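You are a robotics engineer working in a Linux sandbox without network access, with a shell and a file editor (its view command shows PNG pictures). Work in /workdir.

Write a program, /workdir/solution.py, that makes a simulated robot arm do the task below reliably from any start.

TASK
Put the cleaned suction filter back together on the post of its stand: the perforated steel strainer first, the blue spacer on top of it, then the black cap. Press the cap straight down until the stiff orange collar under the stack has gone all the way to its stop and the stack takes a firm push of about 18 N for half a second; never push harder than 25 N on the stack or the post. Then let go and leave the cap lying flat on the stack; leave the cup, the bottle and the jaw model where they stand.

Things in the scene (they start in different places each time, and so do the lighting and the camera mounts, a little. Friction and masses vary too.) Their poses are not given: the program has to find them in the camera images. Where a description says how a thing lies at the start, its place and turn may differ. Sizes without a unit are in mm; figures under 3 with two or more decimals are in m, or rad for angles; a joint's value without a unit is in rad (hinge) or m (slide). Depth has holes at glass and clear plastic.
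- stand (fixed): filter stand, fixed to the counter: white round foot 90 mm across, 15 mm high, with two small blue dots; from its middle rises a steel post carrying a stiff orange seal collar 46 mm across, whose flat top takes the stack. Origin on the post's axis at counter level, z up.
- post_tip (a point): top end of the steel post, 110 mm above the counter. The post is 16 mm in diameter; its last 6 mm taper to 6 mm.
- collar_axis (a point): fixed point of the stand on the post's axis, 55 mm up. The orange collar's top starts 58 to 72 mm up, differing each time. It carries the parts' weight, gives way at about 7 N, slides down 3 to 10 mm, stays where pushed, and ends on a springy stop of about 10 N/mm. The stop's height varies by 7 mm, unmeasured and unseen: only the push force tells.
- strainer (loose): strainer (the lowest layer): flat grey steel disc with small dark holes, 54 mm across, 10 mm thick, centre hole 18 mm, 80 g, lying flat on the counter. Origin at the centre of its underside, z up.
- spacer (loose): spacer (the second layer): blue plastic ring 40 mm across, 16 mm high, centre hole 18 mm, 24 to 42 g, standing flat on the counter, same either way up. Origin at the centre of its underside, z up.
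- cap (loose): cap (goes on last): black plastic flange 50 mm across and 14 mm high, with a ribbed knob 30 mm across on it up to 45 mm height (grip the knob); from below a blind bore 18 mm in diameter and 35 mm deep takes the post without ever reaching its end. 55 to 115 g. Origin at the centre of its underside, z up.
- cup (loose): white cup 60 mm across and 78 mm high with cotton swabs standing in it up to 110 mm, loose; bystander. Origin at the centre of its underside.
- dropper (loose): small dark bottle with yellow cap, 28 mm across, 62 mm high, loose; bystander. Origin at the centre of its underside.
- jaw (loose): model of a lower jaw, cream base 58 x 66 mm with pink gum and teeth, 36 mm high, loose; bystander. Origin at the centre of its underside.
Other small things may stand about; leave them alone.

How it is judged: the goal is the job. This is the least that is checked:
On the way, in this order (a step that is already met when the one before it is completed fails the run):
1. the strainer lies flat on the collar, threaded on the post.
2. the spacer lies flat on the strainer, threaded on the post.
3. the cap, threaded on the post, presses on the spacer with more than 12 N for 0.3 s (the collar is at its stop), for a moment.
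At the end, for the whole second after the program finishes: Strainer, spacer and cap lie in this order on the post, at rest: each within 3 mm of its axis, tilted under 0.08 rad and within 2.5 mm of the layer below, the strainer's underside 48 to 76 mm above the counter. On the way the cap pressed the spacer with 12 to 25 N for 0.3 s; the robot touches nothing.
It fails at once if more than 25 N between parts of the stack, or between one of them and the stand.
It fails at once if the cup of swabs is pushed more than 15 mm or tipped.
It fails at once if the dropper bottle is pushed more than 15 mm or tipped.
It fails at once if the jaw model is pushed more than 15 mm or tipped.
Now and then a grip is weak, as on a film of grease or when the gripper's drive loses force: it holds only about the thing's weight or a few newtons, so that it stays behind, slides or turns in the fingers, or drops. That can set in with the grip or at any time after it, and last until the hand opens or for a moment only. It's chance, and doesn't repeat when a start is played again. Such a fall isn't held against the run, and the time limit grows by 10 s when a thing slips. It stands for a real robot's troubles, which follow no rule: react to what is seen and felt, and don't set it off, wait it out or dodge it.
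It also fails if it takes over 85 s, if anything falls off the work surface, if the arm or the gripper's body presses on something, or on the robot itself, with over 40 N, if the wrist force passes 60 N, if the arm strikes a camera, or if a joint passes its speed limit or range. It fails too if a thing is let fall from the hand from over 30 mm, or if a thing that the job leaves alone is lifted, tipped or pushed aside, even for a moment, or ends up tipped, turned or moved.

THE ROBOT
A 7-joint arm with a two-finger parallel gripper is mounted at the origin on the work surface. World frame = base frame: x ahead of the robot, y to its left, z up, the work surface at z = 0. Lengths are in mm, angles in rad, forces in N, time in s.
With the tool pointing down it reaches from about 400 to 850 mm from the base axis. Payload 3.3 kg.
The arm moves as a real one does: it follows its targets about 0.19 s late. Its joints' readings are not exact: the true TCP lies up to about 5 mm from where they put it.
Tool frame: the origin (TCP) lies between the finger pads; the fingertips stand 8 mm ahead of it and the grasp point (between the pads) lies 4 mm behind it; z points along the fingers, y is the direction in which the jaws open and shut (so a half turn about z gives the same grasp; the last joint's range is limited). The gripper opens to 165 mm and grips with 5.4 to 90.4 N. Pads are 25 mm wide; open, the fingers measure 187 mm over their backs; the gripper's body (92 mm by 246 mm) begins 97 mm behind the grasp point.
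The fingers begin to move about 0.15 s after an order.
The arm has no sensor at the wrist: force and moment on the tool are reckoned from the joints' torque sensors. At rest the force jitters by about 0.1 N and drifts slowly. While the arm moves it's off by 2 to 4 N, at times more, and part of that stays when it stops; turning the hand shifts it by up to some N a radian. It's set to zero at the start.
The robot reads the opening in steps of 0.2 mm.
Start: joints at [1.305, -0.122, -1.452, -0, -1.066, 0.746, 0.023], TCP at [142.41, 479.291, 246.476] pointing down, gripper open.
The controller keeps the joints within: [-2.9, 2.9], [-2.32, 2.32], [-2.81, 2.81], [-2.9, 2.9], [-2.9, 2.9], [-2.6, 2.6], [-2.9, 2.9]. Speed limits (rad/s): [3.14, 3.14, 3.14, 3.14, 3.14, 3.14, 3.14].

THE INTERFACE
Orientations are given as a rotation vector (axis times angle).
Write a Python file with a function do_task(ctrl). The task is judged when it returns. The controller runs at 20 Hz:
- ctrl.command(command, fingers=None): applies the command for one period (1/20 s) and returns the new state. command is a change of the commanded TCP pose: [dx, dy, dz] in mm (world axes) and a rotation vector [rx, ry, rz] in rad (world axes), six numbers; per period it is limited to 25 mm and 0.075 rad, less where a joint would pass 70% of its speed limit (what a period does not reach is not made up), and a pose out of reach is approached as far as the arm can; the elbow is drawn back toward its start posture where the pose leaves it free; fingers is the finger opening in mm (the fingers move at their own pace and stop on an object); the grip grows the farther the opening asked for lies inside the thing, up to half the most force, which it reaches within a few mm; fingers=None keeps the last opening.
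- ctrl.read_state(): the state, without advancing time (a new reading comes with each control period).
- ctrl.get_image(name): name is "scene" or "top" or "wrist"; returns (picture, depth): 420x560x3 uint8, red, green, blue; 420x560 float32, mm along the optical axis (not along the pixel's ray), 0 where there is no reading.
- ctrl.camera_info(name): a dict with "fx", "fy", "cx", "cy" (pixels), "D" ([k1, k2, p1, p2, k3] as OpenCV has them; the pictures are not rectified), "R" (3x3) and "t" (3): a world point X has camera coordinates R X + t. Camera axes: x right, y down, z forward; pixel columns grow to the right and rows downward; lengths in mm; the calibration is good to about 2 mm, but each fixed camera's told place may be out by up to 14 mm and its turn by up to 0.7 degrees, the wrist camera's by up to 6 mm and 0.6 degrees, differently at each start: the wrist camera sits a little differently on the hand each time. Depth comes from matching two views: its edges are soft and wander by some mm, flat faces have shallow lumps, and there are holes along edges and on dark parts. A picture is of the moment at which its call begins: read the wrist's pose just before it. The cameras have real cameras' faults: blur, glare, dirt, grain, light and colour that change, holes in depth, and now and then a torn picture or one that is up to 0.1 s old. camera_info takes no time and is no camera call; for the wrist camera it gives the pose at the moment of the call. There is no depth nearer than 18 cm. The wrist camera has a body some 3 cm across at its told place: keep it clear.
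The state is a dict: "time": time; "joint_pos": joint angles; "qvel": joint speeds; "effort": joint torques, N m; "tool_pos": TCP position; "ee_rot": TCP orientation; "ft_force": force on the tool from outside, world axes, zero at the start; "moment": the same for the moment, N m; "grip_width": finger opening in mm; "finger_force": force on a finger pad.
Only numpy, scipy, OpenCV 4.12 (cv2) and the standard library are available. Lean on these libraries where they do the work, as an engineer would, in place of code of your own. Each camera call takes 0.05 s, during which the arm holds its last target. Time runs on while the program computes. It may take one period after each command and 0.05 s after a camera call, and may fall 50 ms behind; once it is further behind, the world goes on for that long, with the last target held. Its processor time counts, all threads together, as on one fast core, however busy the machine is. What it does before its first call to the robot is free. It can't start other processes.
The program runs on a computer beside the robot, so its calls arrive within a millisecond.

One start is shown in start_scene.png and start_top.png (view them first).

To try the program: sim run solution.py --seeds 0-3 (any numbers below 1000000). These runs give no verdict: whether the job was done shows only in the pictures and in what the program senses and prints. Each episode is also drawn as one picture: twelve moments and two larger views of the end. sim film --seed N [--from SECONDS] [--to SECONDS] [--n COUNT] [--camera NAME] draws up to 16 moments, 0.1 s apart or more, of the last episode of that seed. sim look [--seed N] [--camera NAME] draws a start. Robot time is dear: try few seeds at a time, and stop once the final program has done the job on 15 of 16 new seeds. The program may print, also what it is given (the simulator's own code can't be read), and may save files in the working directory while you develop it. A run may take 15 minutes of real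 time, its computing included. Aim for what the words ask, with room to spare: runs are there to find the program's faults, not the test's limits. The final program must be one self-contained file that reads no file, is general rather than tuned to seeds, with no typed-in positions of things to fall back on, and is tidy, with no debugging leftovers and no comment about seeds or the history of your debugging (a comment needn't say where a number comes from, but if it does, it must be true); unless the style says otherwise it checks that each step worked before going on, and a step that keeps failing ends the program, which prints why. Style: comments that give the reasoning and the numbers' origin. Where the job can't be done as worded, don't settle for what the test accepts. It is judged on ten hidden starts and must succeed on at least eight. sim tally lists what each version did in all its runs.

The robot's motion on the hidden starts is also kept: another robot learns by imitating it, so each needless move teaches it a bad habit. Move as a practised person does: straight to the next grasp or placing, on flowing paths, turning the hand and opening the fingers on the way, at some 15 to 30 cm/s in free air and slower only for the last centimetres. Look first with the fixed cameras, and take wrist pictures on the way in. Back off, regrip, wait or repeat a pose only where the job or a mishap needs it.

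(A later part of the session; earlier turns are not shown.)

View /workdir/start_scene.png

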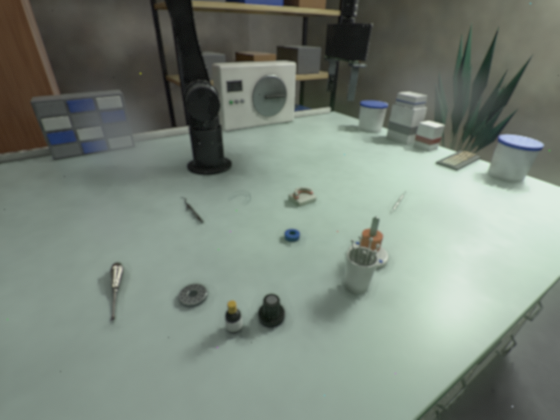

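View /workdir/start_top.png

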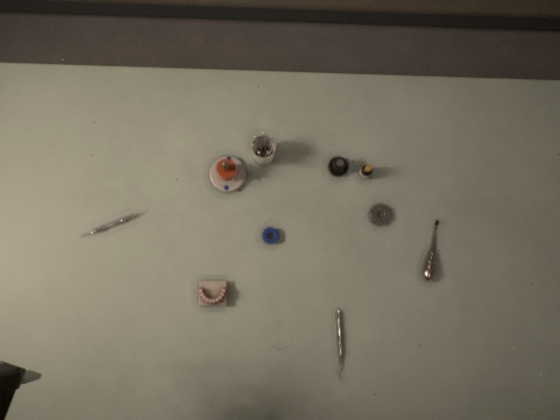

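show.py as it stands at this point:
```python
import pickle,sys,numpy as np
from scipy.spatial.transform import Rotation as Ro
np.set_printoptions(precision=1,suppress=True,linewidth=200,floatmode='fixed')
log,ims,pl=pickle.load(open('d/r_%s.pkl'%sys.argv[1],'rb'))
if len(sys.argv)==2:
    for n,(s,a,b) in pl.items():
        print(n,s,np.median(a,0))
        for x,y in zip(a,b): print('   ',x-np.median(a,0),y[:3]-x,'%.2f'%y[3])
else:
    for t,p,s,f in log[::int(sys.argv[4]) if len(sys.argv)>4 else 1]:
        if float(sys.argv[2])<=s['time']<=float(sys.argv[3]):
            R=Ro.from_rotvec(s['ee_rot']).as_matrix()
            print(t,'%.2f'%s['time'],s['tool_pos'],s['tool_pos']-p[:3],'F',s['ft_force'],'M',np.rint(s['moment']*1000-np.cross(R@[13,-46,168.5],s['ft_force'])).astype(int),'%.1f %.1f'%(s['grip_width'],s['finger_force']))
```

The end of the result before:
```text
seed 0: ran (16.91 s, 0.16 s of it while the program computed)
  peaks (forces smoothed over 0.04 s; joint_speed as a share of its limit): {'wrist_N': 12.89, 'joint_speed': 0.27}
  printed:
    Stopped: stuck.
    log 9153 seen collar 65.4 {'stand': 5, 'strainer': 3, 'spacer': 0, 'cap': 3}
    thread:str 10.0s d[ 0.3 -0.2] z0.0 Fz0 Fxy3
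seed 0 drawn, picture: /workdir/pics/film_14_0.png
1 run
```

```bash
cd /workdir; python3 show.py 9153 2>/dev/null; python3 show.py 9153 0 3.5 4;  python3 show.py 9153 3.5 9.6
```

View /workdir/pics/film_14_0.png

```text
stand [542.5 237.5] [536.3 221.1  -1.6]
    [ 1.6 -0.6  0.0] [-246.9   67.5  246.6] 1.02
    [ 0.3  0.0 -0.6] [-211.8   20.7  243.9] 0.96
    [ 0.0 -0.7 -0.9] [-180.3  -31.5  238.5] 0.90
    [-5.2  9.8  0.4] [-113.1 -135.5  214.8] 0.78
    [-5.6  8.0  0.4] [ -78.2 -174.4  197.2] 0.72
strainer [542.5 -40.0] [536.0 -41.6  -1.2]
    [  6.3 -13.0  -3.9] [-154.7  195.3  232.6] 0.84
    [-1.1  0.2  0.0] [-117.0  136.7  214.8] 0.78
    [0.0 0.0 0.0] [-83.5  96.2 197.2] 0.72
spacer [ 537.5 -317.5] nan
cap [467.5  47.5] [465.3  36.1  -2.5]
    [0.0 0.0 0.4] [-140.4  205.6  243.9] 0.96
    [-0.9  0.4  0.0] [-108.4  152.4  238.5] 0.90
    [ 5.0 -6.8 -2.6] [-82.6 111.4 232.6] 0.84
pick:strainer 0.31 [142.4 478.6 243.9] [-0.8  0.3 -2.6] F [-0.1 -1.1 -0.1] M [ 6  4 -2] 165.3 0.0
pick:strainer 0.51 [144.5 475.7 244.9] [-15.0  18.7  -1.6] F [-2.4  1.6 -0.8] M [-60 -20 -29] 165.3 0.0
pick:strainer 0.71 [164.7 450.5 246.0] [-28.0  36.5  -0.5] F [-2.7  2.4 -0.5] M [-34 -62  -9] 148.8 0.0
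pick:strainer 0.91 [197.1 409.3 246.6] [-29.8  39.7   0.1] F [-2.0  0.3 -0.9] M [ 8 -1  1] 97.3 0.0
pick:strainer 1.11 [231.2 365.3 246.7] [-29.8  40.0   0.5] F [-0.5  2.0 -3.0] M [-8 13 -2] 76.4 0.0
pick:strainer 1.31 [265.4 321.1 246.2] [-29.8  40.1   1.5] F [-1.2  2.1 -1.3] M [  0 -20   2] 76.0 0.0
pick:strainer 1.56 [309.4 264.3 243.6] [-26.8  43.3   3.8] F [-0.8  1.4 -0.8] M [-11  -4   5] 76.0 0.0
pick:strainer 1.81 [349.9 200.0 237.5] [-26.8  42.5   7.0] F [ 2.5 -1.9  0.1] M [144  78 -55] 76.0 0.0
pick:strainer 2.06 [387.7 140.7 227.5] [-34.3  45.5  12.6] F [ 0.5 -2.5 -2.0] M [94 39 22] 76.0 0.0
pick:strainer 2.36 [437.0  74.2 204.7] [-30.4  32.1  15.4] F [-0.1  0.1 -2.0] M [-40 -28  12] 76.0 0.0
pick:strainer 2.61 [474.2  29.3 179.5] [-26.8  27.6  23.7] F [ 2.7 -1.6  1.2] M [56 -9 19] 76.0 0.0
pick:strainer 2.86 [506.0  -9.0 143.9] [-20.6  21.2  39.0] F [0.9 0.4 0.8] M [ 13 -10  12] 76.0 0.0
pick:strainer 3.16 [531.1 -36.9  83.8] [-4.4  4.7 39.6] F [ 4.9 -2.4 -1.3] M [-32  55 -44] 76.0 0.0
pick:strainer 3.41 [534.4 -41.2  33.4] [-1.3  0.4 21.2] F [ 1.7 -1.4 -1.2] M [-17 -54  18] 76.0 0.0
pick:strainer 3.56 [535.3 -41.3  16.5] [-0.4  0.3  7.7] F [ 3.5 -3.3 -1.3] M [-60  -9  -2] 76.0 0.0
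pick:strainer 3.61 [535.4 -41.3  13.6] [-0.2  0.3  4.8] F [ 2.8 -3.5 -2.7] M [-54 -29  15] 76.0 0.0
pick:strainer 3.66 [535.6 -41.3  11.7] [-0.1  0.2  2.9] F [ 3.6 -2.6 -0.7] M [-42 -25   4] 76.0 0.0
pick:strainer 3.71 [535.6 -41.3  11.1] [-0.0  0.2  2.3] F [ 3.1 -1.5  3.2] M [145  49   2] 76.0 0.0
pick:strainer 3.76 [536.9 -42.7  10.9] [ 1.3 -1.1  2.1] F [ 4.0 -3.2  4.9] M [  -8   70 -114] 70.3 3.1
pick:strainer 3.81 [537.5 -42.2  10.9] [ 1.9 -0.6  2.1] F [ 3.1 -4.8  4.8] M [-235 -150  -71] 59.7 2.7
pick:strainer 3.86 [538.0 -42.0  10.9] [ 2.3 -0.4  2.1] F [ 2.2 -5.1  5.9] M [ 7 -2  0] 53.4 45.7
pick:strainer 3.91 [538.0 -42.0  10.9] [ 2.3 -0.4  2.1] F [ 2.3 -4.7  6.2] M [14 30 20] 53.4 46.0
carry:strainer 3.96 [538.0 -42.0  10.9] [ 2.3 -0.4  0.8] F [ 2.0 -4.8  6.3] M [34 30 17] 53.4 46.2
carry:strainer 4.01 [538.0 -42.0  10.9] [ 2.3 -0.4 -2.4] F [ 2.0 -4.5  6.2] M [12 26 21] 53.4 46.3
carry:strainer 4.06 [538.0 -42.0  10.9] [  2.3  -0.4 -11.7] F [ 1.9 -4.4  6.3] M [14  6 33] 53.4 46.3
carry:strainer 4.16 [534.9 -41.2  12.2] [ -0.8  -0.4 -24.7] F [ 3.7 -0.7 -2.8] M [-57 -48  11] 53.4 45.2
carry:strainer 4.21 [531.9 -40.8  15.2] [ -3.8  -1.8 -34.0] F [ 5.4 -1.3 -6.2] M [-161 -103   16] 53.4 45.2
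carry:strainer 4.26 [530.9 -40.6  21.3] [ -4.8  -7.3 -46.6] F [ 3.8 -3.3 -7.1] M [-146 -126   41] 53.4 45.2
carry:strainer 4.36 [533.4 -38.6  43.0] [ -2.3 -14.2 -41.6] F [ 2.4 -2.5 -2.5] M [  7 -44  27] 53.4 45.2
carry:strainer 4.41 [536.1 -36.4  54.3] [  0.3 -19.7 -40.3] F [ 1.7 -3.3 -4.6] M [ 75 -40  39] 53.4 45.2
carry:strainer 4.46 [537.4 -32.2  65.7] [  1.6 -30.2 -42.3] F [ 5.0 -3.7 -1.0] M [13 35 -8] 53.4 45.2
carry:strainer 4.56 [537.0 -18.0  88.5] [  1.1 -33.5 -30.6] F [ 3.4 -2.7 -2.2] M [27 34  7] 53.4 45.2
carry:strainer 4.61 [537.1  -9.8  97.7] [  1.2 -38.0 -27.4] F [ 0.8 -1.8 -2.7] M [-14   3   3] 53.4 45.2
carry:strainer 4.66 [537.2  -1.4 105.9] [  1.2 -49.3 -26.1] F [ 2.8 -4.9 -2.8] M [150  -7  37] 53.4 45.2
carry:strainer 4.76 [537.3  23.8 120.7] [  1.1 -44.5 -16.5] F [ 4.7 -3.1 -2.6] M [11 -9 -3] 53.4 45.2
carry:strainer 4.81 [537.6  37.0 126.2] [  1.4 -45.1 -13.6] F [ 3.2 -1.5 -0.8] M [-115  -25   -9] 53.4 45.2
carry:strainer 4.86 [537.8  48.8 131.0] [  1.5 -54.1 -11.5] F [ 3.0 -5.0 -3.5] M [-16   6   7] 53.4 45.2
carry:strainer 4.96 [537.0  75.4 139.4] [  0.7 -48.4  -4.7] F [ 0.4  2.5 -1.3] M [-292  -22  -59] 53.4 45.2
carry:strainer 5.01 [536.7  89.9 142.0] [  0.3 -47.9  -2.7] F [ 3.6 -4.3 -1.9] M [27 24 21] 53.4 45.2
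carry:strainer 5.06 [536.4 103.6 143.9] [ -0.1 -55.2  -1.1] F [ 4.5 -4.4 -1.6] M [-22 -11   5] 53.4 45.2
carry:strainer 5.16 [535.6 130.4 146.2] [ -1.0 -47.8   1.9] F [ 1.4 -2.7 -1.5] M [-83 -55  25] 53.4 45.2
carry:strainer 5.21 [535.6 144.3 146.7] [ -1.1 -45.2   3.4] F [ 2.3 -4.2 -0.9] M [4 2 7] 53.4 45.2
carry:strainer 5.26 [535.5 158.2 146.9] [ -1.2 -45.4   6.1] F [ 3.6 -4.1  0.4] M [-58 -13  11] 53.4 45.2
carry:strainer 5.36 [536.2 183.9 145.7] [ -0.6 -30.3   8.8] F [ 2.6 -1.0 -0.6] M [-232  -77   14] 53.4 45.2
carry:strainer 5.41 [536.5 193.8 144.6] [ -0.3 -24.9  11.5] F [ 3.4 -3.6  0.5] M [-62  -6   0] 53.4 45.2
carry:strainer 5.46 [536.2 202.6 142.8] [ -0.6 -18.0  15.6] F [ 2.5 -1.4 -1.3] M [-83 -33  11] 53.4 45.2
carry:strainer 5.56 [535.7 214.6 136.3] [-1.1 -6.0 12.3] F [ 1.6 -1.6 -2.0] M [-184  -40    4] 53.4 45.2
carry:strainer 5.61 [536.2 217.9 133.6] [-0.6 -2.7  9.8] F [ 1.9 -1.5 -0.7] M [-121  -25    6] 53.4 45.2
thread:strainer 5.66 [537.1 219.9 131.4] [ 0.3 -0.7  8.5] F [ 4.0 -3.1 -0.5] M [-134   18  -33] 53.4 45.2
thread:strainer 5.71 [537.3 220.7 129.2] [0.5 0.1 7.4] F [ 5.1 -3.3 -1.1] M [-77   0  -3] 53.4 45.2
thread:strainer 5.76 [537.3 220.8 127.2] [0.5 0.2 6.4] F [ 2.5 -0.4 -1.1] M [-52  -4  -9] 53.4 45.2
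thread:strainer 5.81 [537.3 220.7 125.5] [0.5 0.1 5.7] F [ 2.3  0.0 -1.6] M [-65  -7   2] 53.4 45.2
thread:strainer 5.86 [537.3 220.6 123.9] [ 0.5 -0.0  5.1] F [ 4.7 -1.4 -0.3] M [-56 -14   0] 53.4 45.2
thread:strainer 5.91 [537.2 220.5 122.5] [ 0.4 -0.1  4.7] F [ 3.3 -3.0  0.2] M [-59 -19   6] 53.4 45.2
thread:strainer 5.96 [537.1 220.5 121.2] [ 0.4 -0.1  4.4] F [ 3.6 -3.7  0.1] M [-67 -26  14] 53.4 45.2
thread:strainer 6.01 [537.1 220.4 121.0] [ 0.3 -0.1  5.2] F [ 3.3 -1.9  8.5] M [421 140  13] 53.4 45.2
thread:strainer 6.06 [537.1 220.4 120.9] [ 0.3 -0.1  1.0] F [ 2.1 -1.9 12.9] M [683 340  68] 53.4 45.2
thread:strainer 6.11 [537.1 220.4 120.9] [ 0.3 -0.1  1.0] F [ 1.9 -1.6 13.0] M [726 351  94] 53.4 45.2
thread:strainer 6.16 [537.1 220.4 120.9] [ 0.3 -0.1  1.1] F [ 2.0 -1.5 13.0] M [704 353  84] 53.4 45.2
thread:strainer 6.21 [537.1 220.4 120.9] [ 0.3 -0.1  1.1] F [ 2.1 -1.6 13.0] M [704 343  79] 53.4 45.2
thread:strainer 6.26 [537.1 220.4 120.9] [ 0.3 -0.1  1.1] F [ 2.1 -1.6 12.9] M [709 356  72] 53.4 45.2
thread:strainer 6.31 [537.1 220.4 120.9] [ 0.3 -0.1  1.1] F [ 2.0 -1.6 12.9] M [699 335  84] 53.4 45.2
thread:strainer 6.36 [537.1 220.4 120.9] [ 0.3 -0.1  1.1] F [ 2.1 -1.6 12.9] M [700 359  80] 53.4 45.2
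thread:strainer 6.41 [537.1 220.4 120.9] [ 0.3 -0.1  1.1] F [ 2.1 -1.6 13.0] M [692 354  81] 53.4 45.2
thread:strainer 6.46 [537.1 220.4 120.9] [ 0.3 -0.1  1.1] F [ 2.1 -1.6 13.0] M [707 351  85] 53.4 45.2
thread:strainer 6.51 [537.1 220.4 120.9] [ 0.3 -0.1  1.1] F [ 2.0 -1.7 13.0] M [709 349  92] 53.4 45.2
thread:strainer 6.56 [537.1 220.4 120.9] [ 0.3 -0.1  1.1] F [ 2.1 -1.7 12.9] M [716 341  79] 53.4 45.2
thread:strainer 6.61 [537.1 220.4 120.9] [ 0.3 -0.1  1.1] F [ 2.1 -1.5 12.9] M [687 370  83] 53.4 45.2
thread:strainer 6.66 [537.1 220.4 120.9] [ 0.3 -0.1  1.1] F [ 2.1 -1.5 13.1] M [696 351  81] 53.4 45.2
thread:strainer 6.71 [537.1 220.4 120.9] [ 0.3 -0.1  1.1] F [ 2.0 -1.5 12.9] M [694 337  84] 53.4 45.2
thread:strainer 6.76 [537.1 220.4 120.9] [ 0.3 -0.1  1.1] F [ 2.0 -1.5 13.0] M [702 349  81] 53.4 45.2
thread:strainer 6.81 [537.1 220.4 120.9] [ 0.3 -0.1  1.1] F [ 2.0 -1.6 12.9] M [715 363  80] 53.4 45.2
thread:strainer 6.86 [537.1 220.4 120.9] [ 0.3 -0.1  1.1] F [ 1.9 -1.5 12.9] M [716 336  91] 53.4 45.2
thread:strainer 6.91 [537.1 220.4 120.9] [ 0.3 -0.1  1.1] F [ 1.9 -1.4 13.0] M [701 336  87] 53.4 45.2
thread:strainer 6.96 [537.1 220.4 120.9] [ 0.3 -0.1  1.1] F [ 1.9 -1.4 13.0] M [696 348  76] 53.4 45.2
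thread:strainer 7.01 [537.1 220.4 120.9] [ 0.3 -0.1  1.1] F [ 1.9 -1.5 13.0] M [711 348  87] 53.4 45.2
thread:strainer 7.06 [537.1 220.4 120.9] [ 0.3 -0.1  1.1] F [ 1.9 -1.5 12.9] M [696 361  87] 53.4 45.2
thread:strainer 7.11 [537.1 220.4 120.9] [ 0.3 -0.1  1.1] F [ 1.8 -1.4 12.9] M [694 345  91] 53.4 45.2
thread:strainer 7.16 [537.1 220.4 120.9] [ 0.3 -0.1  1.1] F [ 1.9 -1.4 13.0] M [703 352  82] 53.4 45.2
thread:strainer 7.21 [537.1 220.4 120.9] [ 0.3 -0.1  1.1] F [ 1.8 -1.4 13.0] M [708 352  81] 53.4 45.2
thread:strainer 7.26 [537.1 220.4 120.9] [ 0.3 -0.1  1.1] F [ 1.9 -1.4 12.9] M [713 340  93] 53.4 45.2
thread:strainer 7.31 [537.1 220.4 120.9] [ 0.3 -0.1  1.1] F [ 2.0 -1.5 12.9] M [703 361  88] 53.4 45.2
thread:strainer 7.36 [537.1 220.4 120.9] [ 0.3 -0.1  1.1] F [ 2.0 -1.5 12.9] M [716 344  67] 53.4 45.2
thread:strainer 7.41 [537.1 220.4 120.9] [ 0.3 -0.1  1.1] F [ 1.9 -1.6 12.9] M [713 345  81] 53.4 45.2
thread:strainer 7.46 [537.1 220.4 120.9] [ 0.3 -0.1  1.1] F [ 2.2 -1.6 12.8] M [708 337  76] 53.4 45.2
thread:strainer 7.51 [537.1 220.4 120.9] [ 0.3 -0.1  1.1] F [ 2.3 -1.5 12.7] M [695 333  77] 53.4 45.2
thread:strainer 7.56 [537.1 220.4 120.9] [ 0.3 -0.1  1.1] F [ 2.5 -1.5 12.8] M [722 337  77] 53.4 45.2
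thread:strainer 7.61 [537.1 220.4 120.9] [ 0.3 -0.1  1.1] F [ 2.5 -1.4 12.7] M [712 332  66] 53.4 45.2
thread:strainer 7.66 [537.1 220.4 120.9] [ 0.3 -0.1  1.1] F [ 2.7 -1.3 12.7] M [696 329  75] 53.4 45.2
thread:strainer 7.71 [537.1 220.4 120.9] [ 0.3 -0.1  1.1] F [ 2.6 -1.4 12.6] M [716 313  69] 53.4 45.2
thread:strainer 7.76 [537.1 220.4 120.9] [ 0.3 -0.1  1.1] F [ 2.8 -1.2 12.6] M [702 323  65] 53.4 45.2
thread:strainer 7.81 [537.1 220.4 120.9] [ 0.3 -0.1  1.1] F [ 2.8 -1.3 12.6] M [723 313  59] 53.4 45.2
thread:strainer 7.86 [537.1 220.4 120.9] [ 0.3 -0.1  1.1] F [ 2.9 -1.4 12.6] M [706 298  64] 53.4 45.2
thread:strainer 7.91 [537.1 220.4 120.9] [ 0.3 -0.1  1.1] F [ 3.0 -1.3 12.2] M [695 307  56] 53.4 45.2
thread:strainer 7.96 [537.1 220.4 120.9] [ 0.3 -0.1  1.1] F [ 2.9 -1.3 12.1] M [691 291  59] 53.4 45.2
thread:strainer 8.01 [537.1 220.4 120.9] [ 0.3 -0.2  1.1] F [ 3.0 -1.2 12.1] M [688 305  48] 53.4 45.2
thread:strainer 8.06 [537.1 220.4 120.9] [ 0.3 -0.1  1.1] F [ 3.2 -1.2 12.0] M [679 295  49] 53.4 45.2
thread:strainer 8.11 [537.1 220.4 120.9] [ 0.3 -0.1  1.1] F [ 3.3 -1.1 11.9] M [679 302  48] 53.4 45.2
thread:strainer 8.16 [537.1 220.4 120.9] [ 0.3 -0.2  1.1] F [ 3.3 -1.1 11.9] M [676 289  46] 53.4 45.2
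thread:strainer 8.21 [537.1 220.4 120.9] [ 0.3 -0.1  1.1] F [ 3.2 -1.2 12.0] M [673 290  46] 53.4 45.2
thread:strainer 8.26 [537.1 220.4 120.9] [ 0.3 -0.2  1.1] F [ 3.3 -1.2 11.9] M [674 304  40] 53.4 45.2
thread:strainer 8.31 [537.1 220.4 120.9] [ 0.3 -0.2  1.1] F [ 3.1 -1.2 12.0] M [679 269  36] 53.4 45.2
thread:strainer 8.36 [537.1 220.4 120.9] [ 0.3 -0.2  1.1] F [ 3.2 -1.4 12.0] M [677 270  34] 53.4 45.2
thread:strainer 8.41 [537.1 220.4 120.9] [ 0.3 -0.2  1.1] F [ 3.1 -1.3 12.0] M [663 258  40] 53.4 45.2
thread:strainer 8.46 [537.1 220.4 120.9] [ 0.3 -0.2  1.1] F [ 3.3 -1.2 11.9] M [668 262  45] 53.4 45.2
thread:strainer 8.51 [537.1 220.4 120.9] [ 0.3 -0.2  1.1] F [ 3.3 -1.2 11.8] M [647 257  32] 53.4 45.2
thread:strainer 8.56 [537.1 220.4 120.9] [ 0.3 -0.2  1.1] F [ 3.3 -1.1 11.9] M [658 264  22] 53.4 45.2
thread:strainer 8.61 [537.1 220.4 120.9] [ 0.3 -0.2  1.1] F [ 3.3 -1.3 11.7] M [665 254  33] 53.4 45.2
thread:strainer 8.66 [537.1 220.4 120.9] [ 0.3 -0.2  1.1] F [ 3.3 -1.2 11.6] M [659 247  22] 53.4 45.2
thread:strainer 8.71 [537.1 220.4 120.9] [ 0.3 -0.2  1.1] F [ 3.3 -1.3 11.8] M [661 268  27] 53.4 45.2
thread:strainer 8.76 [537.1 220.4 120.9] [ 0.3 -0.2  1.1] F [ 3.4 -1.2 11.7] M [639 257  28] 53.4 45.2
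thread:strainer 8.81 [537.1 220.4 120.9] [ 0.3 -0.2  1.1] F [ 3.3 -1.3 11.7] M [665 258  27] 53.4 45.2
thread:strainer 8.86 [537.1 220.4 120.9] [ 0.3 -0.2  1.1] F [ 3.4 -1.3 11.7] M [657 263  22] 53.4 45.2
thread:strainer 8.91 [537.1 220.4 120.9] [ 0.3 -0.2  1.1] F [ 3.3 -1.3 11.7] M [666 253  36] 53.4 45.2
thread:strainer 8.96 [537.1 220.4 120.9] [ 0.3 -0.2  1.1] F [ 3.3 -1.3 11.7] M [653 270  28] 53.4 45.2
thread:strainer 9.01 [537.1 220.4 120.9] [ 0.3 -0.2  1.1] F [ 3.2 -1.3 11.7] M [650 263  34] 53.4 45.2
thread:strainer 9.06 [537.1 220.4 120.9] [ 0.3 -0.2  1.1] F [ 3.1 -1.3 11.6] M [648 256  33] 53.4 45.2
thread:strainer 9.11 [537.1 220.4 120.9] [ 0.3 -0.2  1.1] F [ 3.1 -1.4 11.6] M [660 249  27] 53.4 45.2
thread:strainer 9.16 [537.1 220.4 120.9] [ 0.3 -0.2  1.1] F [ 3.2 -1.3 11.6] M [641 265  26] 53.4 45.2
thread:strainer 9.21 [537.1 220.4 120.9] [ 0.3 -0.2  1.1] F [ 3.1 -1.5 11.7] M [665 255  32] 53.4 45.2
thread:strainer 9.26 [537.1 220.4 120.9] [ 0.3 -0.2  1.1] F [ 3.1 -1.4 11.8] M [647 247  39] 53.4 45.2
thread:strainer 9.31 [537.1 220.4 120.9] [ 0.3 -0.2  1.1] F [ 3.2 -1.5 11.8] M [662 261  33] 53.4 45.2
thread:strainer 9.36 [537.1 220.4 120.9] [ 0.3 -0.2  1.1] F [ 3.3 -1.2 11.7] M [642 227  29] 53.4 45.2
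thread:strainer 9.41 [537.1 220.4 120.9] [ 0.3 -0.2  1.1] F [ 3.2 -1.3 11.6] M [642 241  20] 53.4 45.2
thread:strainer 9.46 [537.1 220.4 120.9] [ 0.3 -0.2  1.1] F [ 3.2 -1.4 11.6] M [641 258  27] 53.4 45.2
thread:strainer 9.51 [537.1 220.4 120.9] [ 0.3 -0.2  1.1] F [ 3.3 -1.4 11.5] M [630 252  15] 53.4 45.2
thread:strainer 9.56 [537.1 220.4 120.9] [ 0.3 -0.2  1.1] F [ 3.3 -1.4 11.6] M [632 257  26] 53.4 45.2
```

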